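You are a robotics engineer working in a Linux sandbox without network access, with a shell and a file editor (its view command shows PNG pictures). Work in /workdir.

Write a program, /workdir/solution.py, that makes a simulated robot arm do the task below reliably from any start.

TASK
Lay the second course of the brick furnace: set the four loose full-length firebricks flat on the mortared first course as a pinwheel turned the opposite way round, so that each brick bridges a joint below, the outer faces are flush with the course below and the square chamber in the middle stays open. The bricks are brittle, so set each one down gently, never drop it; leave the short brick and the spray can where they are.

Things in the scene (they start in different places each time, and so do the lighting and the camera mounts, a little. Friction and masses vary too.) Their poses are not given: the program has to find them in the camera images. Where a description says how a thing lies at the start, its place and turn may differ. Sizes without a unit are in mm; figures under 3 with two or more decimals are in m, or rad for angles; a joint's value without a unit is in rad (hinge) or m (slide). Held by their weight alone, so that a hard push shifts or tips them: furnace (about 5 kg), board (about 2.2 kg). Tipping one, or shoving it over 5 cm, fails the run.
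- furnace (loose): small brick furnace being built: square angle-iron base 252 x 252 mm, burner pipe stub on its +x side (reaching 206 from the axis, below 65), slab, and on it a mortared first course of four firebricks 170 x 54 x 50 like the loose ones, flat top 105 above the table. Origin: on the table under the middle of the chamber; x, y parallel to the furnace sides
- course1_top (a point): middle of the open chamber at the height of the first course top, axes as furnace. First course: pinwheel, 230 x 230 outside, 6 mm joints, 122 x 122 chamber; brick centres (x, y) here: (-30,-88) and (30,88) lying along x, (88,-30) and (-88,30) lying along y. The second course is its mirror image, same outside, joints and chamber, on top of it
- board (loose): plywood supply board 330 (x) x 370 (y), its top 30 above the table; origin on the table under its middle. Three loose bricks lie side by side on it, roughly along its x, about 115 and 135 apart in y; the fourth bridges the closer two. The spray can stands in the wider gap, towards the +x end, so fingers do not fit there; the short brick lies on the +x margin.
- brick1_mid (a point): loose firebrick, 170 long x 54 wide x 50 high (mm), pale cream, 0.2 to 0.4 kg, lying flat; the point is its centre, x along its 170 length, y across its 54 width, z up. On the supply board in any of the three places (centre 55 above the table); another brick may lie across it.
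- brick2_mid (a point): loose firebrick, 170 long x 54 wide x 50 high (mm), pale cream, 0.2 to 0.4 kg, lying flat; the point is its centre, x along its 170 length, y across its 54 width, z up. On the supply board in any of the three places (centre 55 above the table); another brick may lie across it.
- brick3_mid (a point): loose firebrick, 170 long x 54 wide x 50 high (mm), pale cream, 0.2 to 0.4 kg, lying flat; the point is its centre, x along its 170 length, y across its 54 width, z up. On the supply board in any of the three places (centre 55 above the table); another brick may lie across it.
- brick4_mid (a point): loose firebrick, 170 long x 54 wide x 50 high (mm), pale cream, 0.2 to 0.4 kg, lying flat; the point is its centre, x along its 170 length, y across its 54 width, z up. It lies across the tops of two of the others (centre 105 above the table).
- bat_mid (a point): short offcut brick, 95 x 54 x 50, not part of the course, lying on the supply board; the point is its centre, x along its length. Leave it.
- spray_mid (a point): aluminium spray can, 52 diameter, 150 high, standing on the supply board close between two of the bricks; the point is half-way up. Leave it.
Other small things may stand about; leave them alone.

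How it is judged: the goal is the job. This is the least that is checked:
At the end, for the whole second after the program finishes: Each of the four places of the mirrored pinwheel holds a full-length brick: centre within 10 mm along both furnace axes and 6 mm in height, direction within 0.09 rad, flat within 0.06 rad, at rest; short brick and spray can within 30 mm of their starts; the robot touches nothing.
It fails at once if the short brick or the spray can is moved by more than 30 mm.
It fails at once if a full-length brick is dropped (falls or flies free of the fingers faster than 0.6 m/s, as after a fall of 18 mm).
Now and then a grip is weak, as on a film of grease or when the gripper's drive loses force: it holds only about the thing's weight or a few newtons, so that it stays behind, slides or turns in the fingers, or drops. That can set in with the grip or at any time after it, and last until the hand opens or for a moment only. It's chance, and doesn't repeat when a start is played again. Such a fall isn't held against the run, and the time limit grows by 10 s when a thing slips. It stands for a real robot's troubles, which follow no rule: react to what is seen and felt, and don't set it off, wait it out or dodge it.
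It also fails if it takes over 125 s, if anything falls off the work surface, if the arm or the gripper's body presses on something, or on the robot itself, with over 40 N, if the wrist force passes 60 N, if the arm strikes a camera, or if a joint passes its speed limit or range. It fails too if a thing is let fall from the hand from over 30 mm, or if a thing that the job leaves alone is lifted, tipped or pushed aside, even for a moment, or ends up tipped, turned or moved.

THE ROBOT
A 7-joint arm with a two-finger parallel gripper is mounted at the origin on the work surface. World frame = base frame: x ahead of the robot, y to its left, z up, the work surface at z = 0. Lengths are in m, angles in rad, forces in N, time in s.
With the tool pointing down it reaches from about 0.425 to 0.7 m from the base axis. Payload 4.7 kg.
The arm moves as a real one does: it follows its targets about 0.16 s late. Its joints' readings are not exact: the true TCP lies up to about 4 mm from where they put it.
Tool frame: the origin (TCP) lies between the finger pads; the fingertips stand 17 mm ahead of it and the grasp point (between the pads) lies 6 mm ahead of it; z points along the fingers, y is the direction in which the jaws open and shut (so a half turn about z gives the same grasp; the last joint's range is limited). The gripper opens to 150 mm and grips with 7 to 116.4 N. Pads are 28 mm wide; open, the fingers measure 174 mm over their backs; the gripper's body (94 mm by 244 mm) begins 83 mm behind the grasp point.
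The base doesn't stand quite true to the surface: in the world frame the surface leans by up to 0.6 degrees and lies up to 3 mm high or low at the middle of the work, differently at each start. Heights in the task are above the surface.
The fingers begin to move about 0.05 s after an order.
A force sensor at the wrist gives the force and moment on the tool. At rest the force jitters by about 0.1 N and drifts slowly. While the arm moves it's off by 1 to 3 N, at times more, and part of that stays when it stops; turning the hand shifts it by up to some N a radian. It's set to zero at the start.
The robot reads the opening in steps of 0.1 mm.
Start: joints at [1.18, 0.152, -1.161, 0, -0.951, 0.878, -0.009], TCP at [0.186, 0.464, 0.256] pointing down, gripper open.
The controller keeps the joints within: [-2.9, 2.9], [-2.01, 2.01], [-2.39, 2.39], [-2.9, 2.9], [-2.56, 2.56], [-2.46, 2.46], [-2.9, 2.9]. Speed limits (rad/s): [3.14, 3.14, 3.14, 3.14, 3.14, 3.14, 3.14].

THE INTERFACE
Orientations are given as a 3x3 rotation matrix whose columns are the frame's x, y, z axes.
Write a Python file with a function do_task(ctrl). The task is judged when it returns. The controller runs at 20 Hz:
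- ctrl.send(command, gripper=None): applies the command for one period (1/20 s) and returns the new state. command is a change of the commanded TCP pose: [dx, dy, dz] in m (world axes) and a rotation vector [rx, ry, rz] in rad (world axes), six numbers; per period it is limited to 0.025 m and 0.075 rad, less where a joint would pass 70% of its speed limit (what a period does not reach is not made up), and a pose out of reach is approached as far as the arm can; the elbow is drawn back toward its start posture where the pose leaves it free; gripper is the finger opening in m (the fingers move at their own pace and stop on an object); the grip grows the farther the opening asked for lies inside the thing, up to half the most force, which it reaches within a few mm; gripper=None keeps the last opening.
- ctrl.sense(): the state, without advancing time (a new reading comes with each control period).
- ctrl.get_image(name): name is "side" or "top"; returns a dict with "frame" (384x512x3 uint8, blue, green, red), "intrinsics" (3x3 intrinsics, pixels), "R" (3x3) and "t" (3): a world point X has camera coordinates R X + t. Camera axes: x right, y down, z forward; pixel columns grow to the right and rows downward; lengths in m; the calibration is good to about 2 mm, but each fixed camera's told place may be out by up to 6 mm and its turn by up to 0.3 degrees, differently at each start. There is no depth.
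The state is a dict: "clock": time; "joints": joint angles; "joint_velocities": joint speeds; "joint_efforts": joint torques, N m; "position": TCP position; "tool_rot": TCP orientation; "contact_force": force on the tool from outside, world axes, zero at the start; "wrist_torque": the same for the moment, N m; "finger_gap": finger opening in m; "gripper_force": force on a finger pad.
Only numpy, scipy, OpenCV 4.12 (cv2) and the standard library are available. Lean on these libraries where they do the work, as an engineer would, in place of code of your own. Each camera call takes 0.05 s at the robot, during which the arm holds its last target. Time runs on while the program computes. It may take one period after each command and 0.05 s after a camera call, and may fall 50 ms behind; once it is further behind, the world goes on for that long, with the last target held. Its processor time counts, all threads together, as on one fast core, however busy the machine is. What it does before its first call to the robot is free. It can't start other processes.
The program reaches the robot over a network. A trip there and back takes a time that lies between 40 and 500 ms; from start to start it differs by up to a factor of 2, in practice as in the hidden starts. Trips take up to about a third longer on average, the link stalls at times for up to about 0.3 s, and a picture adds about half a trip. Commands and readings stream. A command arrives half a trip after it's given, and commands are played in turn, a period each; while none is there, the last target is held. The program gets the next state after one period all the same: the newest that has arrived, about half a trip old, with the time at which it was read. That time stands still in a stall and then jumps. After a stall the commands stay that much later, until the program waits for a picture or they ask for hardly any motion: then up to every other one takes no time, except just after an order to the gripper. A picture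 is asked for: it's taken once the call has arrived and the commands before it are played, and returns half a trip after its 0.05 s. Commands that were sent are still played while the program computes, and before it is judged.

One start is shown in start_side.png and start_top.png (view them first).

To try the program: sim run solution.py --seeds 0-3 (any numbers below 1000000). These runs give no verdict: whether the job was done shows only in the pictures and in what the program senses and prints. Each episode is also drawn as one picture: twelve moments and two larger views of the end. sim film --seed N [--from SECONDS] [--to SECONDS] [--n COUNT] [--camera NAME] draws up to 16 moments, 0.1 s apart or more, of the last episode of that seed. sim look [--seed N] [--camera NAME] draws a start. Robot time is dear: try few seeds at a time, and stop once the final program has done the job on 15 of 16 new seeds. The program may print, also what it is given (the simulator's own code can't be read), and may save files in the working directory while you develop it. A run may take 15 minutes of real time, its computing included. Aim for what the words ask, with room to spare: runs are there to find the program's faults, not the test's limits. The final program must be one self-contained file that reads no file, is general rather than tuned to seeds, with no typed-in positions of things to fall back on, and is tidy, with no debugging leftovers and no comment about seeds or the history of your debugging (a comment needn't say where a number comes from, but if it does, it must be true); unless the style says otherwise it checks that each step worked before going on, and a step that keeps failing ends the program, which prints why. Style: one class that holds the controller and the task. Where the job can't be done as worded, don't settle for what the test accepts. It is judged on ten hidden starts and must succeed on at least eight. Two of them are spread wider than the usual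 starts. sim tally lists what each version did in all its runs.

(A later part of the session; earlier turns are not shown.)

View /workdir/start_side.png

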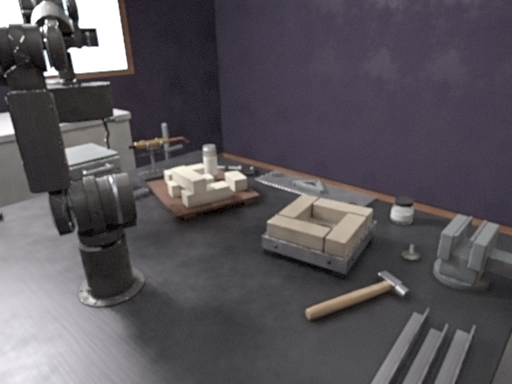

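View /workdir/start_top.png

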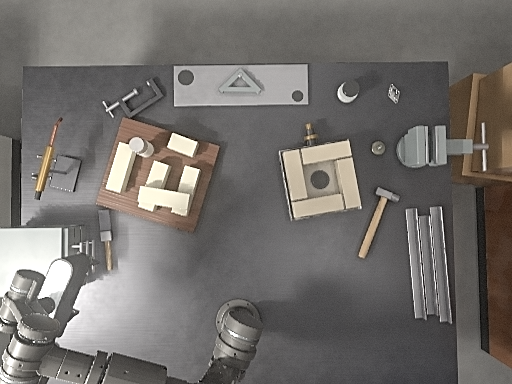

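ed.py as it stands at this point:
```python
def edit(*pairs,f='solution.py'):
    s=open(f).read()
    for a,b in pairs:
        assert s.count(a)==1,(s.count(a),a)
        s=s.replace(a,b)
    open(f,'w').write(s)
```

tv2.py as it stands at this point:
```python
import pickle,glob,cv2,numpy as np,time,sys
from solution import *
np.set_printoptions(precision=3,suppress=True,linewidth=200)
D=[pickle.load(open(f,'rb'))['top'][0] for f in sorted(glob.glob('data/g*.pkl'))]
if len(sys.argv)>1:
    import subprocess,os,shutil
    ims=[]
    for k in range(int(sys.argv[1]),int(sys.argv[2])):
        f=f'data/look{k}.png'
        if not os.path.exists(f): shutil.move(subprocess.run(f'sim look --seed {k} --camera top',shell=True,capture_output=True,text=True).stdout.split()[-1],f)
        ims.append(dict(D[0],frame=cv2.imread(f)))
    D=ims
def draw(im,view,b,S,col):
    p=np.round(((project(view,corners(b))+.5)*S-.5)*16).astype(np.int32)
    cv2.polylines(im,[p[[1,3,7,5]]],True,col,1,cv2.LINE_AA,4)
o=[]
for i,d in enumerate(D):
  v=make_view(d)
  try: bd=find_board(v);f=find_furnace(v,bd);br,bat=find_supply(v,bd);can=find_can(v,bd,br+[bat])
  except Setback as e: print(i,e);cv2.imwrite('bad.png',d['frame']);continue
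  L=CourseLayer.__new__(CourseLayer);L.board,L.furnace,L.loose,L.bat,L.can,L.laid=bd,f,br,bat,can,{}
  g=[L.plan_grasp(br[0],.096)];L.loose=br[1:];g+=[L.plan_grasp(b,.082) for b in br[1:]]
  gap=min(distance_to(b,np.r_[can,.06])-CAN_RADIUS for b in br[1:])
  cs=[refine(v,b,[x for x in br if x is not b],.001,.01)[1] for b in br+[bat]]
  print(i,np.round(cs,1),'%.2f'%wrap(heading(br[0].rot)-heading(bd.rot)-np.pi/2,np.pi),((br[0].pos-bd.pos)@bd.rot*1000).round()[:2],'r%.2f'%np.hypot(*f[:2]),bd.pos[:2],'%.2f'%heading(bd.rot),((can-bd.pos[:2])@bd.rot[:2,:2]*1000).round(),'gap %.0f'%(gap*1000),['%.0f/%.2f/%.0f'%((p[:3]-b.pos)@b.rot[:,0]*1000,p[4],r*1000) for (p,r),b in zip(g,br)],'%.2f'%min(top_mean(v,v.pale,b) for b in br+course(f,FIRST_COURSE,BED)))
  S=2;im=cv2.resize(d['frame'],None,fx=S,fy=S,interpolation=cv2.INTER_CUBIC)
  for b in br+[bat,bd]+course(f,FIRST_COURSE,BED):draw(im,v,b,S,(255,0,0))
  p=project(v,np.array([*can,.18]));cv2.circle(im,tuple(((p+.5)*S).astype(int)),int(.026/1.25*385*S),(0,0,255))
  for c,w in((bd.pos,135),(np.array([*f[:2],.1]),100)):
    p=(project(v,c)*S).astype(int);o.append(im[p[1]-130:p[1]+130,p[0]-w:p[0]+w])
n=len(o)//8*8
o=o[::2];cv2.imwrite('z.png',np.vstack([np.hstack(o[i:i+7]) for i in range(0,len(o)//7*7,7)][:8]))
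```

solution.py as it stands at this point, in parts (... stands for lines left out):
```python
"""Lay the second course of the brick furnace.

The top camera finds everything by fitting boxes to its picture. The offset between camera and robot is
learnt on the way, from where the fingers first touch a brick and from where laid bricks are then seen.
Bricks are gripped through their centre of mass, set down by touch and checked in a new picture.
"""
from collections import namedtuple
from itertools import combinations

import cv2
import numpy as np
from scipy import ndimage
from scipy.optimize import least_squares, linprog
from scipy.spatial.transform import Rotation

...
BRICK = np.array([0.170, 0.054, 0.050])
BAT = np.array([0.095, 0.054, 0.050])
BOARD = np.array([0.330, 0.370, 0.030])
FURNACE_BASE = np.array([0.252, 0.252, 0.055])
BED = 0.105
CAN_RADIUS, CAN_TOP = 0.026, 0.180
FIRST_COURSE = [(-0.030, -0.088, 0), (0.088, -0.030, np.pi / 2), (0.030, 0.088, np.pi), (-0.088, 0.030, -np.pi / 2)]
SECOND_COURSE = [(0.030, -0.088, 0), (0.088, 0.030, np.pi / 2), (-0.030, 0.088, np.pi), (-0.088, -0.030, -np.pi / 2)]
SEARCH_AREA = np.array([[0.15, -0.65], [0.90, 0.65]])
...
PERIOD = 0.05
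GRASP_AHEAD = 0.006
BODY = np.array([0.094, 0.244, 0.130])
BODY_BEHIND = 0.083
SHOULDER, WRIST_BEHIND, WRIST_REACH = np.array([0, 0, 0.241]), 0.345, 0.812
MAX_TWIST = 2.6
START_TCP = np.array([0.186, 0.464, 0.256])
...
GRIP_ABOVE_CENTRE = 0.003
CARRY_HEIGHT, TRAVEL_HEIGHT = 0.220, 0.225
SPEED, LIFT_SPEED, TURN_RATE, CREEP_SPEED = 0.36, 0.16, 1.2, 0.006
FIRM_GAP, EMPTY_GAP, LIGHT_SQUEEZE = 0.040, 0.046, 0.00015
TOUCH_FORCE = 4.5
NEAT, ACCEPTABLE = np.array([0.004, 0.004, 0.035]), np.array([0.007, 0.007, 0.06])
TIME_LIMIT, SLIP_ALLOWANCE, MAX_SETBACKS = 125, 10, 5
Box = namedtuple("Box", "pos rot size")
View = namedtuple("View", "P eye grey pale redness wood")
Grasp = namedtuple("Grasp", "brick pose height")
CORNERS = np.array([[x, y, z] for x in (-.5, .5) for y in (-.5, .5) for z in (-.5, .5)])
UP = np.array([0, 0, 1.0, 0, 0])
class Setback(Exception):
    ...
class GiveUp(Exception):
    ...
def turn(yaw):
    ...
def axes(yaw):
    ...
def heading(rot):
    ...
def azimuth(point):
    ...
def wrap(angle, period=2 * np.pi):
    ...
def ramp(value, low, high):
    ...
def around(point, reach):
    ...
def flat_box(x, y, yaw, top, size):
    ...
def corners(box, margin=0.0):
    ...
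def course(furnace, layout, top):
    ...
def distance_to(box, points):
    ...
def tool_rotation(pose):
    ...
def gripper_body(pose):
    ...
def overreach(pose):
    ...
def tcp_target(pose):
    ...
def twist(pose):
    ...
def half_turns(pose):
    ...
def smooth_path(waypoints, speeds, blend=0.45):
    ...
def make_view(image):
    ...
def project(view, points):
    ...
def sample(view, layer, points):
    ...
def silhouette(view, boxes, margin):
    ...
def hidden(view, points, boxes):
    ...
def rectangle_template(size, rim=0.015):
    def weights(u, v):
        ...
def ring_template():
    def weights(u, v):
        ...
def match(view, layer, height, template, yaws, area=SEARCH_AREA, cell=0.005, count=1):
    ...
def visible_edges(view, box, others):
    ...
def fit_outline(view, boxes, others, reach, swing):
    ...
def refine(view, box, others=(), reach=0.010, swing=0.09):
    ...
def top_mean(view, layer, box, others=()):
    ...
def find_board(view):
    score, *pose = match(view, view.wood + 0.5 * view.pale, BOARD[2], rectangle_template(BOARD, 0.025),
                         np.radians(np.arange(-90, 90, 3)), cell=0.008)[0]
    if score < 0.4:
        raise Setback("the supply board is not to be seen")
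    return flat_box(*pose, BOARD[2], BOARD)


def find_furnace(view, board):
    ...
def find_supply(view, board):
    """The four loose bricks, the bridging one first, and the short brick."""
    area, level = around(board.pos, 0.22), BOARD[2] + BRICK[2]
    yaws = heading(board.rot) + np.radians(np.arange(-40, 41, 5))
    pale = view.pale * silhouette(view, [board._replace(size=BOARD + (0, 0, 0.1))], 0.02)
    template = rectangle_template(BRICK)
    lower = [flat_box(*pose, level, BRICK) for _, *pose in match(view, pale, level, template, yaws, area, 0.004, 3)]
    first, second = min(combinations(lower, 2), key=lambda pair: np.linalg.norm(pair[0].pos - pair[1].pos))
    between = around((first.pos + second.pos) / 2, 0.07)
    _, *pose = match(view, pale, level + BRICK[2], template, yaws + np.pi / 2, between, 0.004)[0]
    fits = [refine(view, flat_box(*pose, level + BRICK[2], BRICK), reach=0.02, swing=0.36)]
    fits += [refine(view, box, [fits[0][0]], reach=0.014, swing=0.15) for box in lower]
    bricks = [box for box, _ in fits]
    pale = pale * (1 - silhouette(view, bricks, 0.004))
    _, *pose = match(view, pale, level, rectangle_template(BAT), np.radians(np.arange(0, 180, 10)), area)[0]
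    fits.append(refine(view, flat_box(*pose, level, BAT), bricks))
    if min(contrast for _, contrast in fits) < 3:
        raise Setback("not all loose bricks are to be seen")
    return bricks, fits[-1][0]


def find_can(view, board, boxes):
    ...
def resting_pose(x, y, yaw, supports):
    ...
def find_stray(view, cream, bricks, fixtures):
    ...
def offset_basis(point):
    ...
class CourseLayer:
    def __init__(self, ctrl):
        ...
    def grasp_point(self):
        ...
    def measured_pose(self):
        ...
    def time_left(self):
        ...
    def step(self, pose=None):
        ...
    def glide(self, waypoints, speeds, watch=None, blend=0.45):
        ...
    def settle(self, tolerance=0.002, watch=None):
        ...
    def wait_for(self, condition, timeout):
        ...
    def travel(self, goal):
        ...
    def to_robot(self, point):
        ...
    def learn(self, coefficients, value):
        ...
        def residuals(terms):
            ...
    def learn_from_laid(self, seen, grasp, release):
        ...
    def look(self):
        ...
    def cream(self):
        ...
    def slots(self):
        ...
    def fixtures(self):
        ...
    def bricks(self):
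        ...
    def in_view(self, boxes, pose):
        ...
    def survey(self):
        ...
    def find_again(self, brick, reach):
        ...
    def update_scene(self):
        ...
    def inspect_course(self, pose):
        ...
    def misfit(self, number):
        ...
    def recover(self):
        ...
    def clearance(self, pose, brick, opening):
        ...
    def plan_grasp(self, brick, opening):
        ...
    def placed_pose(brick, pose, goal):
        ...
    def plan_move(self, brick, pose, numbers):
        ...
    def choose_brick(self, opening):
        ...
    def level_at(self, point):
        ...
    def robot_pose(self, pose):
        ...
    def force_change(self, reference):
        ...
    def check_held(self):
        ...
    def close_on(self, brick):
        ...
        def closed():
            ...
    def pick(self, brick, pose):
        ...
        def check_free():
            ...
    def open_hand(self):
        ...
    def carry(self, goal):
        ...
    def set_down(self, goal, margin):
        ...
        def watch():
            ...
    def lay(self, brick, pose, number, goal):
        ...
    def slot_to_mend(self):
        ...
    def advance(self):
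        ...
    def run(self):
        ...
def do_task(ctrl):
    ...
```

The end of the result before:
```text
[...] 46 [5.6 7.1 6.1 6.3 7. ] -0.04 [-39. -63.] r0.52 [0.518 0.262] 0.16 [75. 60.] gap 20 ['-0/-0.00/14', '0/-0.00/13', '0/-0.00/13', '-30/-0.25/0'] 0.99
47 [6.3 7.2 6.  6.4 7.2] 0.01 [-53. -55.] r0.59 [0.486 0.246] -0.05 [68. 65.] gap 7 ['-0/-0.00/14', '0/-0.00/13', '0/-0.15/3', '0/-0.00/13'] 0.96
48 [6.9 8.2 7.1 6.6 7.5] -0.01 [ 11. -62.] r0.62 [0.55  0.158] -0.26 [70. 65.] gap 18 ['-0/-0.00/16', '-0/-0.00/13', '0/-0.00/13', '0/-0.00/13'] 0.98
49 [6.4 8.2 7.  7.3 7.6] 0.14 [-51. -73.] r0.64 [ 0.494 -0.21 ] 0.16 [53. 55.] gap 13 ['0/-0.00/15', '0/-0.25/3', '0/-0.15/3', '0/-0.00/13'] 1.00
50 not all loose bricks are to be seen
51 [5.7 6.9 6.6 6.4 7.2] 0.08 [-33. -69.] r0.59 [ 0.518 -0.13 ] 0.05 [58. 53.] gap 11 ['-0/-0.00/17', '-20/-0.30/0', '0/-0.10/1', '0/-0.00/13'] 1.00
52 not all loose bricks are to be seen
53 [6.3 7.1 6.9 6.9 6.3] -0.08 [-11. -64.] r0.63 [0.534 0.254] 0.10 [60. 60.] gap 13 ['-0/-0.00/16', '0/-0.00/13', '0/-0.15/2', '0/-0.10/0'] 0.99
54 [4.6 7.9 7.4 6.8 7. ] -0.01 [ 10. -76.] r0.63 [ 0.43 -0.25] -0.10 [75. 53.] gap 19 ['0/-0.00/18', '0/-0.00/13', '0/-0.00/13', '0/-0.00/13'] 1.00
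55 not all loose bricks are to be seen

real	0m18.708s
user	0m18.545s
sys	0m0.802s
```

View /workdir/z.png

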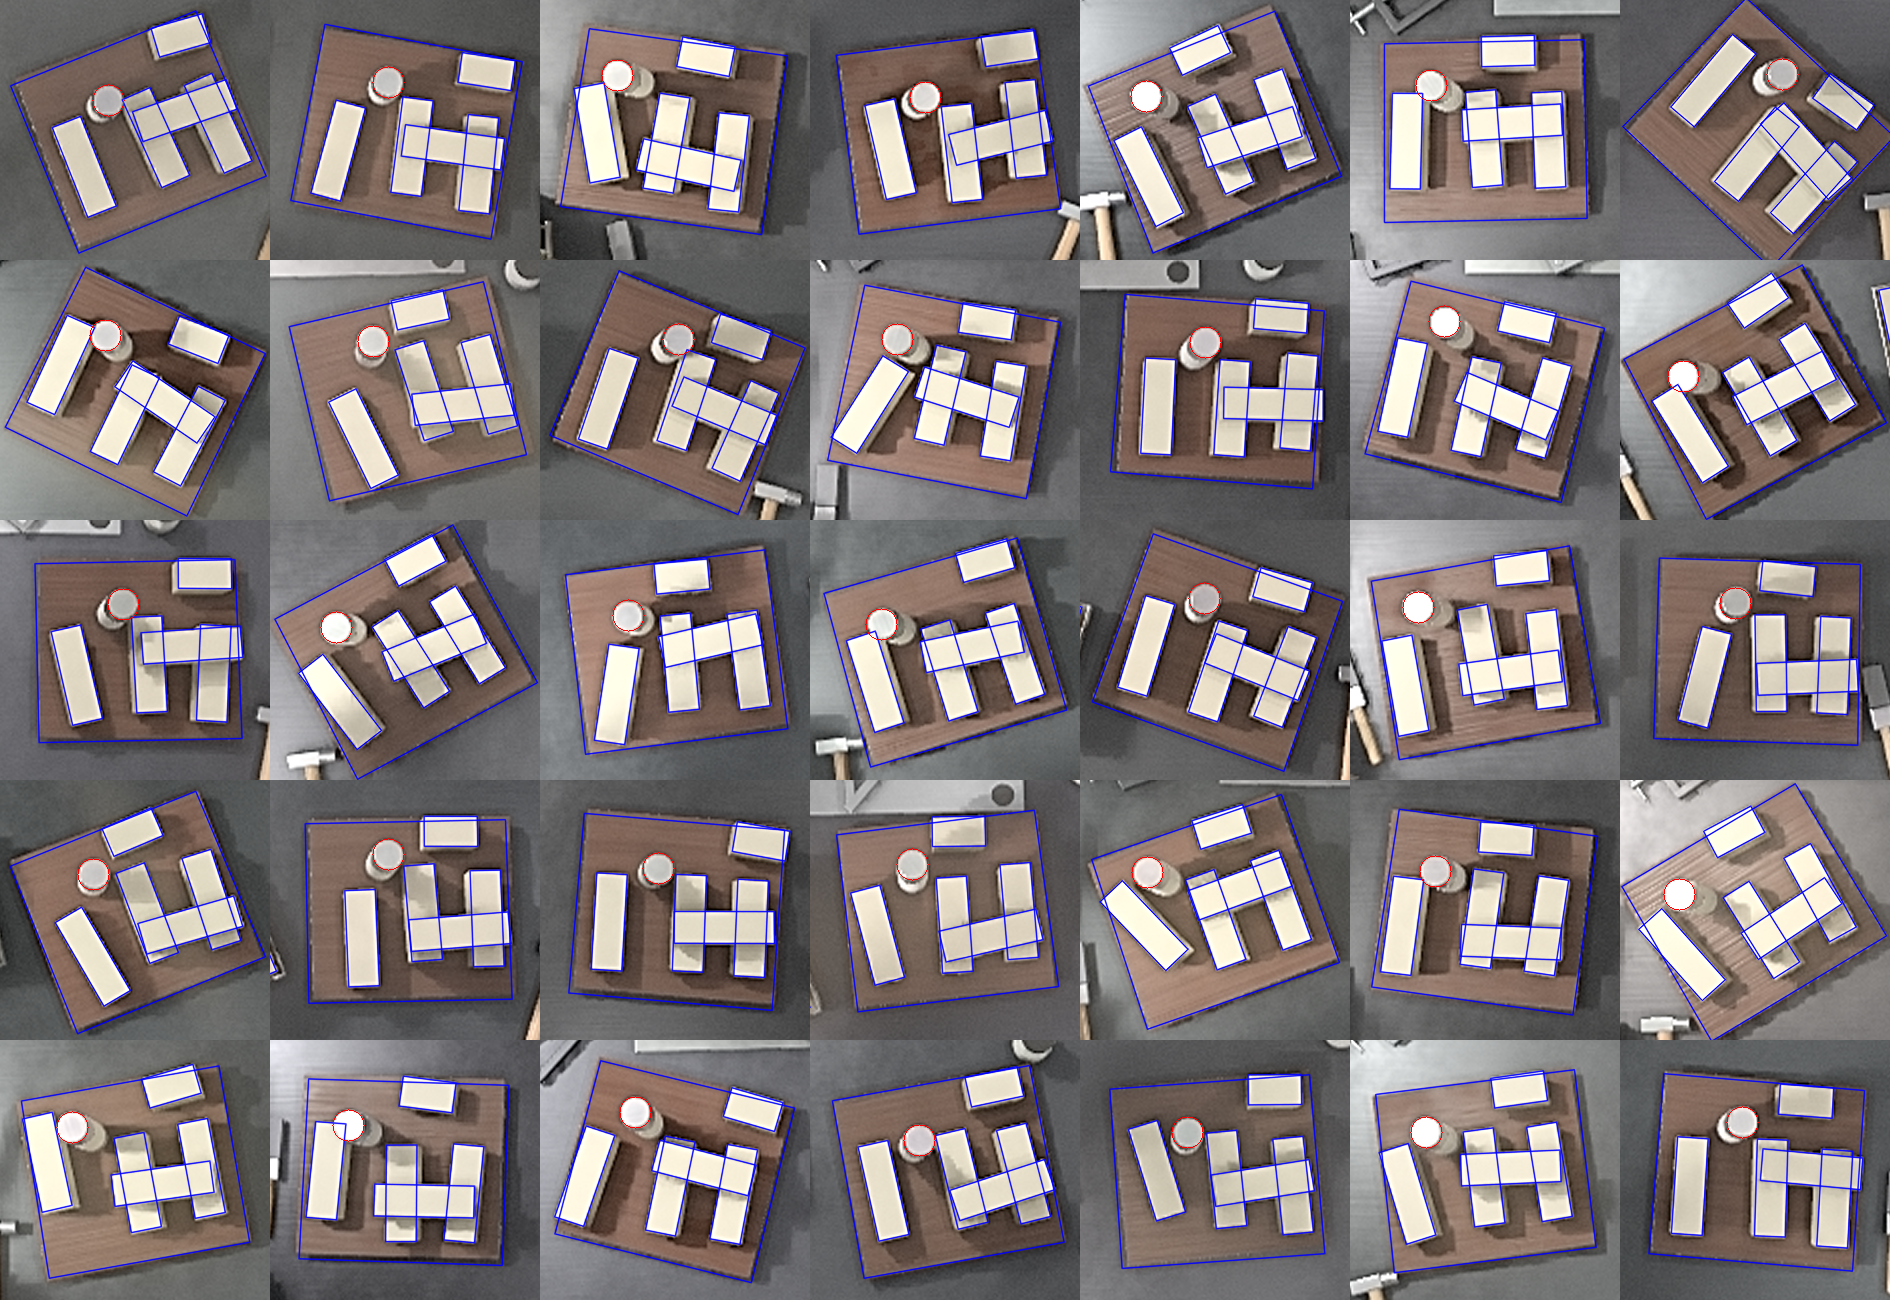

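```bash
cd /workdir; python3 - <<'E'
import pickle,glob,cv2,numpy as np
import solution as S
from solution import *
np.set_printoptions(precision=3,suppress=True)
d=pickle.load(open(sorted(glob.glob('data/g*.pkl'))[8],'rb'))['top'][0]
v=make_view(d);bd=find_board(v)
m=S.match;r=S.refine
def mm(*a,**k): x=m(*a,**k);print(np.array(x));return x
def rr(*a,**k): x=r(*a,**k);print(x[0].pos,x[1]);return x
S.match=mm;S.refine=rr
try: find_supply(v,bd)
except Setback: pass
print(bd)
E
```

```text
[[ 0.773  0.522 -0.422  1.431]
 [ 0.663  0.546 -0.43   2.217]
 [ 0.656  0.498 -0.374  2.217]]
[[ 0.841  0.52  -0.448  3.002]]
[ 0.521 -0.451  0.105] 5.509607358378997
[ 0.522 -0.427  0.055] 5.388078138499953
[ 0.544 -0.42   0.055] 2.288601846598416
[ 0.497 -0.385  0.055] 2.9614664665602226
[[ 0.917  0.686 -0.434  1.571]]
[ 0.685 -0.44   0.055] 6.7386802917747
Box(pos=array([ 0.566, -0.314,  0.015]), rot=array([[ 0.052, -0.999,  0.   ],
       [ 0.999,  0.052,  0.   ],
       [ 0.   ,  0.   ,  1.   ]]), size=array([0.33, 0.37, 0.03]))
```

```bash
cd /workdir; python3 - <<'E'
from ed import edit
edit(("""match(view, view.wood + 0.5 * view.pale, BOARD[2], rectangle_template(BOARD, 0.025),
                         np.radians(np.arange(-90, 90, 3)), cell=0.008)[0]""","""match(view, np.minimum(view.wood + view.pale, 1), BOARD[2], rectangle_template(BOARD, 0.025),
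                         np.radians(np.arange(-90, 90, 3)), cell=0.007)[0]"""),("score < 0.4","score < 0.6"))
E
python3 tv2.py | cut -c1-90;  python3 tv2.py 156 212| cut -c1-90; python3 tv2.py 100 156 | cut -c1-90
```

View /workdir/z.png

```text
0 [5.5 7.4 7.6 7.  6.8] 0.04 [-26. -60.] r0.46 [0.479 0.288] 0.31 [73. 55.] gap 17 ['-0/-0
1 [5.1 8.5 8.5 8.  7.4] -0.03 [-14. -67.] r0.59 [ 0.584 -0.265] 0.21 [73. 55.] gap 20 ['0/
2 [5.9 8.1 7.7 7.7 7.4] 0.10 [  3. -64.] r0.62 [ 0.556 -0.195] -0.21 [60. 58.] gap 16 ['0/
3 [5.8 8.6 7.6 8.3 7.6] -0.03 [ -2. -75.] r0.67 [ 0.57  -0.174] 0.21 [65. 50.] gap 18 ['-0
4 [5.4 7.9 7.9 7.7 6.7] -0.01 [-16. -69.] r0.63 [ 0.507 -0.181] -0.42 [68. 60.] gap 12 ['-
5 [5.  7.9 7.  7.1 7.6] 0.18 [-43. -71.] r0.53 [ 0.493 -0.223] 0.00 [48. 60.] gap 14 ['0/-
6 [5.  7.3 7.  6.7 6.3] 0.01 [-53. -74.] r0.53 [ 0.598 -0.188] 0.05 [70. 50.] gap 15 ['0/-
7 [6.  7.8 6.8 7.6 7.2] 0.03 [-15. -69.] r0.61 [0.472 0.225] 0.00 [65. 63.] gap 17 ['-0/-0
8 [4.3 8.  7.7 6.8 6.7] -0.13 [-34. -48.] r0.54 [ 0.563 -0.342] -0.10 [65. 60.] gap 22 ['0
9 [6.5 7.1 7.2 7.1 7. ] 0.10 [ 12. -56.] r0.63 [0.535 0.267] 0.00 [68. 63.] gap 16 ['-0/-0
10 [5.3 7.8 7.  7.5 7. ] -0.08 [-41. -63.] r0.56 [ 0.556 -0.314] 0.00 [63. 50.] gap 10 ['0
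11 [5.7 8.1 8.  7.8 7.4] 0.06 [-23. -66.] r0.47 [ 0.521 -0.307] -0.21 [63. 60.] gap 19 ['0
0 [7.1 7.3 8.3 7.2 7.8] 0.13 [-53. -66.] r0.67 [0.479 0.155] 0.31 [50. 58.] gap 12 ['-0/-0
1 [5.4 7.6 8.  7.2 7.3] 0.16 [-45. -71.] r0.72 [ 0.584 -0.244] 0.00 [65. 58.] gap 13 ['0/-
2 [5.7 6.2 6.6 6.2 5.5] -0.10 [-65. -72.] r0.66 [0.458 0.351] 0.68 [78. 53.] gap 23 ['0/-0
3 [6.3 7.6 7.9 6.9 7. ] 0.05 [-45. -71.] r0.52 [0.57  0.127] 0.00 [48. 63.] gap 16 ['-0/-0
4 [4.9 6.4 6.9 6.  7.4] -0.09 [-66. -75.] r0.56 [0.556 0.26 ] -0.37 [60. 53.] gap 16 ['-0/
5 [6.5 7.3 7.2 6.5 7.7] 0.03 [ -4. -65.] r0.49 [0.542 0.281] -0.21 [58. 58.] gap 13 ['-0/-
6 not all loose bricks are to be seen
7 [4.9 8.1 8.  7.9 7.5] 0.12 [  6. -66.] r0.59 [ 0.451 -0.328] -0.10 [75. 58.] gap 21 ['0/
8 [5.8 8.  6.6 7.2 7.6] 0.05 [-47. -66.] r0.61 [ 0.444 -0.153] 0.00 [60. 55.] gap 6 ['-0/-
9 [4.8 7.5 6.9 7.  7.1] 0.02 [-11. -72.] r0.52 [ 0.584 -0.209] 0.16 [65. 58.] gap 12 ['0/-
10 [6.4 6.9 6.4 5.8 7.1] 0.04 [-60. -64.] r0.59 [0.57  0.288] -0.47 [80. 63.] gap 13 ['0/-
11 [5.7 8.2 8.  7.8 7.3] -0.08 [-61. -64.] r0.66 [ 0.521 -0.258] 0.10 [78. 58.] gap 25 ['0
12 [6.4 8.  7.3 6.6 7.3] 0.06 [ 13. -75.] r0.63 [ 0.563 -0.167] 0.10 [73. 53.] gap 14 ['-0
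13 [6.7 7.6 7.1 7.  7.4] -0.01 [-44. -64.] r0.48 [ 0.57  -0.244] 0.21 [70. 63.] gap 21 ['0
14 [5.7 7.7 6.4 7.1 7.5] -0.07 [ -3. -69.] r0.61 [0.486 0.197] -0.16 [70. 60.] gap 19 ['-0
15 [5.  7.5 6.9 6.7 6.3] -0.11 [-62. -71.] r0.71 [ 0.612 -0.244] -0.10 [70. 53.] gap 21 ['
16 [5.2 7.6 7.7 7.3 7.4] 0.12 [-15. -75.] r0.65 [ 0.486 -0.195] 0.00 [75. 63.] gap 21 ['0/
17 [6.2 6.9 6.3 7.  6.7] -0.09 [-41. -74.] r0.60 [0.556 0.204] 0.00 [80. 55.] gap 30 ['-0/
18 [5.9 6.9 6.8 6.5 7.4] 0.04 [-62. -67.] r0.59 [0.577 0.155] -0.26 [83. 58.] gap 24 ['-0/
19 [6.3 8.3 7.6 7.7 7.6] -0.06 [ -6. -72.] r0.67 [ 0.57  -0.195] 0.42 [60. 55.] gap 16 ['0
20 [6.  8.3 7.9 7.5 7.6] -0.11 [-25. -72.] r0.70 [ 0.577 -0.307] 0.00 [78. 48.] gap 18 ['0
21 not all loose bricks are to be seen
22 [6.6 7.8 8.3 7.9 7.3] -0.11 [-10. -69.] r0.62 [0.465 0.204] 0.52 [65. 58.] gap 14 ['-0/
23 [6.  8.  6.7 7.5 7.4] 0.01 [-64. -62.] r0.57 [ 0.514 -0.188] 0.31 [65. 60.] gap 15 ['0/
24 not all loose bricks are to be seen
25 [6.2 8.2 6.9 7.  7.2] -0.15 [-29. -71.] r0.62 [0.549 0.183] 0.00 [58. 55.] gap 14 ['-0/
26 [5.8 6.8 7.1 6.3 7.2] -0.06 [-19. -59.] r0.56 [0.507 0.225] 0.00 [73. 58.] gap 17 ['-0/
27 [5.3 7.3 6.5 6.3 6.9] 0.01 [-57. -70.] r0.55 [0.521 0.267] 0.42 [63. 53.] gap 16 ['-0/-
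28 [6.  7.2 6.1 7.  7.6] 0.15 [ -7. -64.] r0.66 [0.556 0.183] -0.42 [50. 65.] gap 10 ['-0/
29 not all loose bricks are to be seen
30 [6.1 7.4 7.3 6.7 7.1] -0.01 [-11. -70.] r0.67 [ 0.542 -0.195] 0.31 [80. 50.] gap 20 ['0
31 [6.1 7.8 7.3 7.1 7.1] 0.06 [-39. -72.] r0.56 [ 0.507 -0.16 ] -0.10 [63. 53.] gap 18 ['-
32 [6.4 8.1 7.3 7.5 7.8] 0.05 [-13. -66.] r0.59 [ 0.542 -0.216] 0.42 [65. 58.] gap 17 ['0/
33 not all loose bricks are to be seen
34 [4.8 7.6 8.  7.3 6.9] 0.04 [-15. -71.] r0.50 [ 0.528 -0.223] -0.73 [70. 60.] gap 13 ['0
35 [5.5 7.5 6.4 5.6 7.1] -0.07 [-48. -61.] r0.62 [0.486 0.127] 0.16 [68. 60.] gap 17 ['-0/
36 [5.2 7.4 6.4 6.4 6.9] 0.12 [ -0. -71.] r0.62 [ 0.479 -0.307] -0.16 [60. 55.] gap 18 ['0
37 [5.2 6.8 6.6 6.2 6.9] 0.10 [-59. -62.] r0.62 [0.535 0.232] -0.16 [63. 58.] gap 16 ['-0/
38 [6.  7.7 7.6 7.2 7.7] 0.03 [-27. -64.] r0.61 [ 0.549 -0.125] -0.26 [80. 63.] gap 18 ['-
39 [5.7 7.9 7.3 7.  7.2] 0.08 [-56. -76.] r0.70 [ 0.43  -0.293] -0.58 [68. 58.] gap 9 ['0/
40 [3.1 7.  6.7 6.8 7.2] 0.45 [-40.  26.] r0.49 [0.605 0.134] -0.05 [75. 55.] gap 19 ['5/0
41 [5.6 5.9 7.2 6.3 7.3] -0.05 [-20. -66.] r0.61 [ 0.444 -0.223] -0.37 [43. 63.] gap 15 ['
42 [6.1 7.9 7.7 7.7 7. ] -0.08 [-40. -69.] r0.68 [ 0.612 -0.125] 0.00 [78. 55.] gap 16 ['-
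43 [3.9 7.6 6.4 6.9 6.9] -0.03 [-56. -59.] r0.59 [ 0.535 -0.314] -0.31 [50. 58.] gap 12 ['
44 [5.9 8.3 7.1 7.6 7.6] 0.10 [  6. -71.] r0.55 [ 0.465 -0.258] -0.16 [68. 53.] gap 16 ['0
45 [5.8 8.  7.7 7.6 6.7] 0.01 [-54. -72.] r0.57 [ 0.43  -0.244] -0.31 [70. 48.] gap 24 ['0
46 [5.6 8.  8.1 7.4 8.1] 0.02 [-11. -68.] r0.54 [ 0.458 -0.146] 0.16 [80. 55.] gap 24 ['-0
47 not all loose bricks are to be seen
48 [6.2 7.9 7.7 7.7 7.5] 0.11 [-13. -66.] r0.54 [ 0.556 -0.104] 0.26 [63. 60.] gap 18 ['-0
49 [5.2 8.2 8.  7.4 7.5] 0.16 [-27. -76.] r0.61 [ 0.479 -0.146] -0.10 [60. 53.] gap 13 ['-
50 not all loose bricks are to be seen
51 [5.4 7.7 6.8 7.3 7.3] -0.02 [-37. -74.] r0.68 [ 0.5   -0.237] -0.37 [68. 45.] gap 19 ['
52 [5.4 7.8 7.4 7.3 6.8] 0.10 [-22. -70.] r0.70 [ 0.535 -0.083] 0.05 [75. 50.] gap 20 ['-0
53 [5.8 7.  6.2 6.1 6.1] 0.06 [-52. -71.] r0.50 [0.591 0.19 ] 0.00 [80. 53.] gap 28 ['-0/-
54 [5.5 6.4 6.8 6.1 8. ] 0.17 [-57. -65.] r0.44 [0.507 0.302] 0.00 [48. 63.] gap 9 ['-0/-0
55 [6.5 8.1 7.  7.  7.4] 0.01 [-16. -63.] r0.65 [0.493 0.127] 0.00 [68. 68.] gap 18 ['-0/-
0 [5.  7.4 6.  6.1 6.9] -0.06 [ -1. -68.] r0.65 [ 0.521 -0.23 ] 0.37 [60. 53.] gap 10 ['0/
1 [6.  6.2 6.8 6.9 7.5] 0.11 [-64. -66.] r0.60 [0.556 0.218] -0.10 [58. 65.] gap 15 ['-0/-
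2 [5.2 7.9 7.5 6.9 7.1] 0.05 [-19. -77.] r0.64 [ 0.486 -0.174] -0.21 [65. 55.] gap 11 ['-0
3 [6.2 7.3 7.5 7.3 7.6] -0.08 [-54. -63.] r0.53 [0.493 0.316] -0.16 [78. 63.] gap 21 ['0/-
4 [5.1 7.9 7.8 7.5 7. ] 0.01 [ -6. -81.] r0.65 [ 0.598 -0.104] -0.10 [83. 50.] gap 16 ['-0
5 [5.3 7.9 6.9 6.6 6.8] -0.05 [ -2. -72.] r0.50 [ 0.423 -0.307] -0.42 [60. 60.] gap 21 ['0
6 [6.1 8.1 7.  7.8 7.4] -0.07 [-17. -64.] r0.66 [ 0.563 -0.335] -0.10 [80. 55.] gap 15 ['0
7 [5.  8.5 8.3 7.8 6.9] 0.12 [-24. -72.] r0.53 [ 0.493 -0.258] 0.10 [58. 53.] gap 14 ['0/-
8 not all loose bricks are to be seen
9 [6.3 7.4 7.6 7.1 7. ] -0.12 [-58. -62.] r0.55 [0.549 0.246] 0.42 [70. 60.] gap 20 ['-0/-
10 [5.8 7.2 7.2 6.3 6.9] 0.04 [ -1. -67.] r0.63 [0.577 0.232] 0.00 [58. 60.] gap 11 ['-0/-
11 [5.6 7.7 8.  7.1 6.5] 0.13 [  1. -71.] r0.65 [ 0.549 -0.265] -0.05 [75. 50.] gap 22 ['0
12 [5.4 7.9 7.9 7.3 7.5] -0.16 [-51. -59.] r0.56 [ 0.479 -0.16 ] 0.00 [73. 65.] gap 17 ['-
13 [5.9 7.5 6.6 7.1 6.8] -0.08 [ 14. -61.] r0.52 [ 0.451 -0.328] -0.79 [73. 63.] gap 21 ['
14 [5.4 7.5 7.  6.7 7.3] 0.05 [-30. -76.] r0.60 [ 0.465 -0.307] -0.31 [53. 53.] gap 19 ['0
15 [6.3 6.5 6.7 6.7 8.1] -0.15 [  2. -68.] r0.58 [0.549 0.127] -0.47 [58. 63.] gap 19 ['-0
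16 [5.5 7.1 5.7 5.4 6.3] -0.13 [-56. -77.] r0.58 [ 0.598 -0.146] 0.21 [75. 50.] gap 15 ['-
17 [5.  7.8 7.2 7.2 6.3] 0.00 [-11. -67.] r0.53 [ 0.507 -0.293] -0.42 [63. 55.] gap 5 ['0/
18 [6.4 7.3 6.8 6.9 7.3] -0.12 [ -6. -62.] r0.49 [0.556 0.218] -0.21 [63. 63.] gap 10 ['-0
19 not all loose bricks are to be seen
20 [5.  8.  7.8 7.9 7. ] 0.06 [-36. -77.] r0.53 [ 0.605 -0.286] -0.10 [50. 53.] gap 15 ['0
21 [4.9 7.5 7.2 6.4 7. ] 0.03 [  1. -65.] r0.57 [ 0.465 -0.195] -0.47 [78. 58.] gap 13 ['0
22 not all loose bricks are to be seen
23 [6.1 7.7 7.3 6.9 7.2] -0.16 [-24. -66.] r0.48 [0.584 0.204] -0.26 [83. 58.] gap 22 ['-0
24 [6.8 7.6 7.9 7.6 7.1] -0.02 [-34. -64.] r0.57 [0.472 0.225] 0.47 [58. 68.] gap 11 ['-0/
25 [5.1 7.5 6.1 6.7 7.2] -0.15 [-74. -74.] r0.61 [ 0.521 -0.216] 0.42 [73. 53.] gap 20 ['0
26 [6.2 7.8 6.9 6.8 6.6] -0.02 [  3. -67.] r0.55 [ 0.563 -0.272] 0.00 [78. 50.] gap 18 ['0
27 [6.1 7.8 6.8 7.2 7.1] 0.05 [ -0. -71.] r0.56 [ 0.556 -0.286] 0.00 [65. 53.] gap 6 ['0/-
28 [6.  8.2 7.4 6.4 7.7] -0.10 [-31. -59.] r0.69 [0.479 0.162] 0.47 [70. 65.] gap 16 ['-0/
29 [6.7 7.3 7.8 6.8 7.6] 0.10 [  4. -67.] r0.59 [0.458 0.092] 0.10 [58. 60.] gap 16 ['-0/-
30 [6.2 6.5 8.  7.1 7.7] -0.08 [-15. -65.] r0.46 [0.486 0.246] 0.26 [58. 60.] gap 13 ['-0/
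31 [6.5 8.2 8.4 7.9 7.7] -0.04 [-16. -64.] r0.55 [ 0.514 -0.202] -0.37 [55. 60.] gap 16 ['
32 [5.7 7.2 6.  6.7 7.2] -0.04 [-47. -62.] r0.61 [0.437 0.267] 0.16 [85. 60.] gap 13 ['-0/
33 [5.9 7.8 8.  7.3 6.9] 0.07 [-42. -68.] r0.54 [ 0.444 -0.244] -0.05 [75. 63.] gap 18 ['0
34 [5.7 8.1 5.8 6.9 7.4] -0.06 [-58. -66.] r0.58 [ 0.514 -0.125] 0.31 [73. 63.] gap 15 ['-
35 [6.8 8.1 6.1 7.8 7.9] 0.06 [-47. -70.] r0.50 [ 0.521 -0.23 ] 0.00 [80. 53.] gap 11 ['0/
36 [5.3 7.5 6.7 6.5 7.5] 0.08 [-10. -73.] r0.52 [ 0.5   -0.314] -0.63 [63. 50.] gap 8 ['0/
37 [7.  8.4 7.6 7.6 7.3] 0.08 [-29. -70.] r0.67 [ 0.458 -0.195] -0.10 [58. 53.] gap 13 ['0
38 [5.3 7.2 7.  6.6 6.7] 0.10 [-64. -65.] r0.59 [ 0.612 -0.097] 0.10 [65. 55.] gap 17 ['-0
39 [6.1 6.8 7.8 6.4 7.2] -0.04 [  5. -71.] r0.57 [0.563 0.232] 0.37 [78. 55.] gap 13 ['-0/
40 not all loose bricks are to be seen
41 [5.9 7.7 6.5 6.6 7.3] 0.10 [-47. -68.] r0.68 [0.493 0.169] -0.16 [53. 65.] gap 17 ['-0/
42 [5.6 6.3 6.6 5.  6.3] 0.12 [-66. -61.] r0.58 [0.598 0.246] 0.21 [73. 65.] gap 12 ['-0/-
43 [5.6 7.1 6.6 6.6 6.8] 0.15 [-45. -87.] r0.49 [ 0.458 -0.258] 0.00 [73. 45.] gap 13 ['0/
44 [5.5 6.3 5.7 5.8 5.4] 0.05 [-66. -70.] r0.45 [0.535 0.33 ] 0.52 [55. 60.] gap 16 ['-0/-
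45 [6.5 7.9 6.8 7.  7.6] 0.08 [-54. -73.] r0.69 [ 0.514 -0.167] 0.42 [63. 48.] gap 21 ['0/
46 [5.6 7.1 6.1 6.3 7. ] -0.04 [-36. -68.] r0.52 [0.514 0.267] 0.16 [78. 55.] gap 20 ['-0/
47 [6.3 7.2 6.  6.4 7.2] 0.01 [-59. -63.] r0.59 [0.493 0.253] -0.05 [60. 58.] gap 8 ['-0/-
48 [6.9 7.1 6.6 8.2 7.5] -0.02 [ 11. -59.] r0.62 [0.549 0.155] -0.26 [70. 68.] gap 17 ['-0
49 [6.4 8.2 7.  7.3 7.6] 0.14 [-50. -74.] r0.64 [ 0.493 -0.209] 0.16 [53. 53.] gap 12 ['0/
50 [5.9 7.5 7.7 6.8 7.5] 0.13 [  1. -70.] r0.63 [ 0.5   -0.111] -0.52 [68. 60.] gap 11 ['-
51 [5.7 6.9 6.6 6.4 7.2] 0.08 [-36. -67.] r0.59 [ 0.521 -0.132] 0.05 [53. 53.] gap 8 ['-0/
52 [5.8 7.1 6.6 7.5 7.1] 0.09 [-26. -63.] r0.61 [0.591 0.288] 0.05 [68. 65.] gap 9 ['-0/-0
53 [6.3 7.1 6.9 6.9 6.3] -0.08 [-12. -62.] r0.63 [0.535 0.253] 0.10 [58. 63.] gap 14 ['-0/
54 [4.6 7.9 7.4 6.8 7. ] -0.01 [  9. -75.] r0.63 [ 0.43  -0.251] -0.10 [75. 53.] gap 18 ['
55 [5.7 7.6 6.2 6.9 7.5] -0.03 [ -9. -73.] r0.61 [ 0.472 -0.237] 0.26 [68. 48.] gap 19 ['0
```

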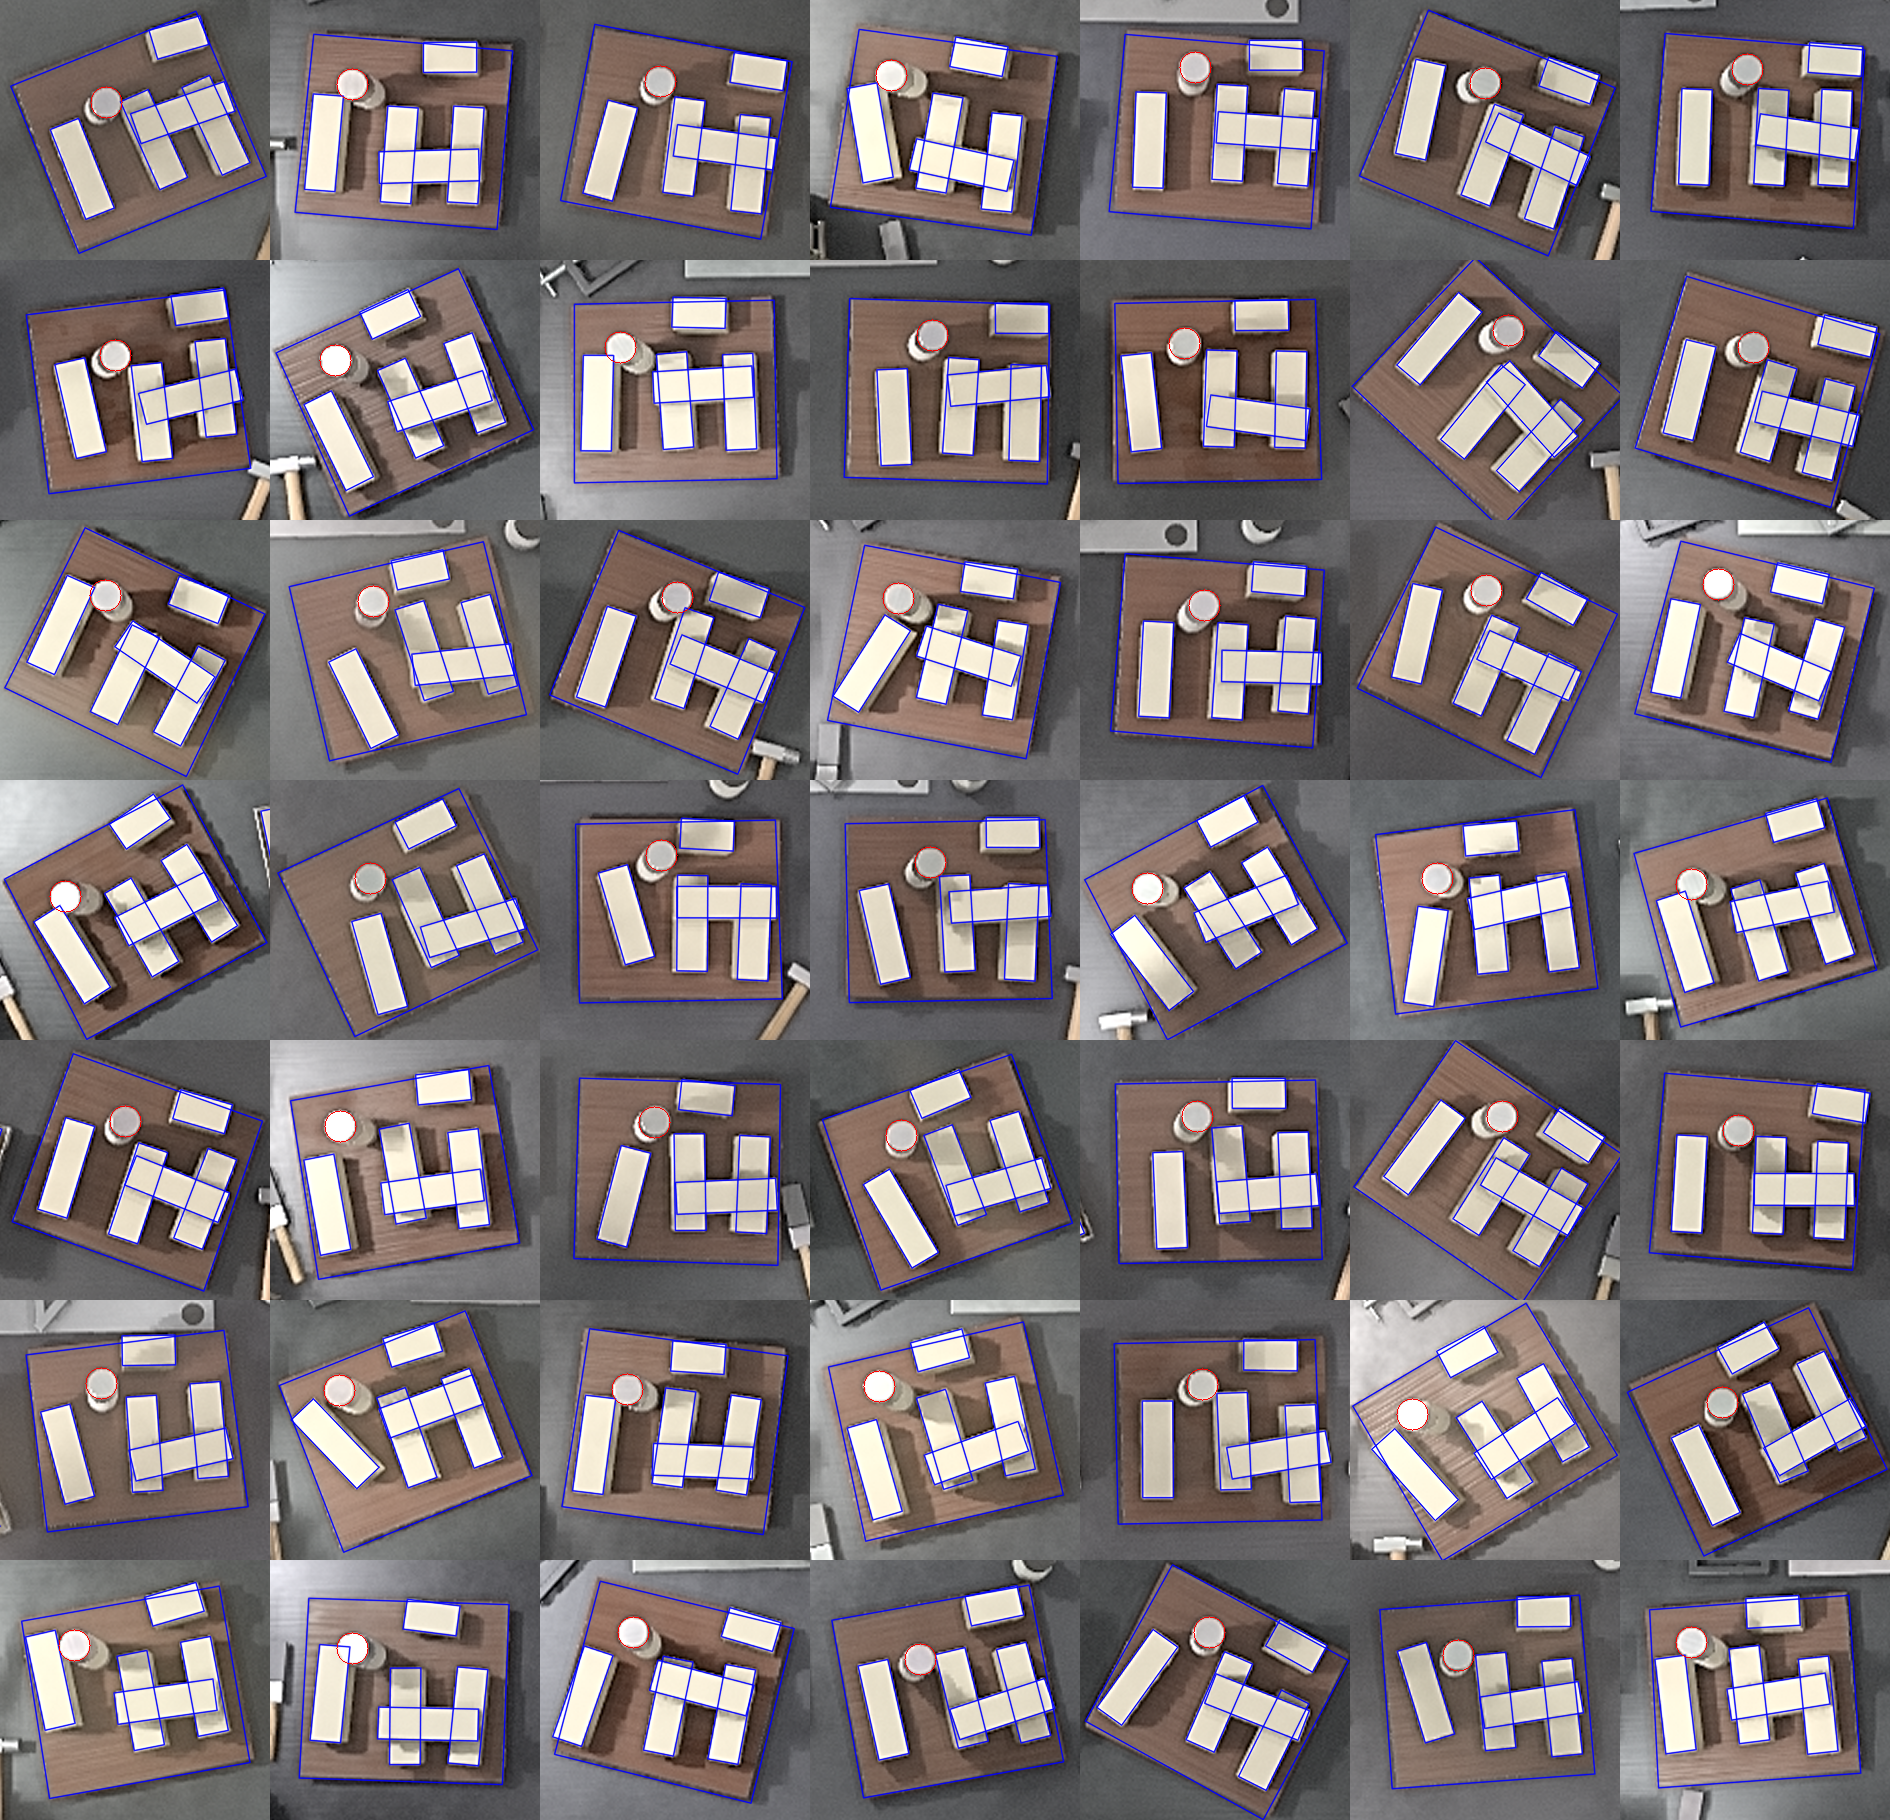

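```bash
cd /workdir; python3 - <<'E'
from ed import edit
edit(("""    first, second = min(combinations(lower, 2), key=lambda pair: np.linalg.norm(pair[0].pos - pair[1].pos))
    between = around((first.pos + second.pos) / 2, 0.07)
""",""),("np.pi / 2, between,","np.pi / 2, area,"),("from itertools import combinations\n",""),("reach=0.02, swing=0.36","reach=0.025, swing=0.33"))
s=open('tv2.py').read()
s=s.replace("  print(i,np.round","  q=(br[0].pos-bd.pos)@bd.rot\n  if min(cs)<4.8 or abs(q[1]+.068)>.012 or abs(wrap(heading(br[0].rot)-heading(bd.rot)-np.pi/2,np.pi))>.2 or gap<.006 or min(r for p,r in g)<0 or np.linalg.norm((can-bd.pos[:2])@bd.rot[:2,:2]-(.065,.058))>.025: print(i,np.round").replace("cv2.imwrite('bad.png'","cv2.imwrite(f'bad{i}.png'")
open('tv2.py','w').write(s)
E
python3 tv2.py ;  python3 tv2.py 100 212
```

```text
9 [6.5 7.1 7.2 7.1 7. ] 0.10 [ 12. -56.] r0.63 [0.535 0.267] 0.00 [68. 63.] gap 16 ['-0/-0.00/13', '0/-0.15/3', '0/-0.00/13', '0/-0.15/1'] 0.96
4 [5.1 7.9 7.8 7.5 7. ] 0.01 [ -6. -81.] r0.65 [ 0.598 -0.104] -0.10 [83. 50.] gap 16 ['-0/-0.00/19', '0/-0.00/13', '0/-0.00/5', '0/-0.00/13'] 1.00
17 [5.  7.8 7.2 7.2 6.3] 0.00 [-11. -67.] r0.53 [ 0.507 -0.293] -0.42 [63. 55.] gap 5 ['0/-0.00/18', '0/-0.00/13', '0/-0.10/2', '0/-0.00/13'] 1.00
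19 not all loose bricks are to be seen
27 [6.1 7.8 6.8 7.2 7.1] 0.05 [ -0. -71.] r0.56 [ 0.556 -0.286] 0.00 [65. 53.] gap 6 ['0/-0.00/13', '0/-0.00/7', '0/-0.00/7', '0/-0.00/13'] 0.97
40 not all loose bricks are to be seen
43 [5.6 7.1 6.6 6.6 6.8] 0.15 [-45. -87.] r0.49 [ 0.458 -0.258] 0.00 [73. 45.] gap 13 ['0/-0.00/14', '0/-0.00/13', '0/-0.00/5', '0/-0.00/13'] 1.00
54 [4.6 7.9 7.4 6.8 7. ] -0.01 [  9. -75.] r0.63 [ 0.43  -0.251] -0.10 [75. 53.] gap 18 ['0/-0.00/18', '0/-0.00/13', '0/-0.00/13', '0/-0.00/13'] 1.00
64 [5.8 8.  6.6 7.2 7.6] 0.05 [-47. -66.] r0.61 [ 0.444 -0.153] 0.00 [60. 55.] gap 6 ['-0/-0.00/16', '-0/-0.15/1', '0/-0.15/3', '0/-0.00/13'] 1.00
80 not all loose bricks are to be seen
89 not all loose bricks are to be seen
```

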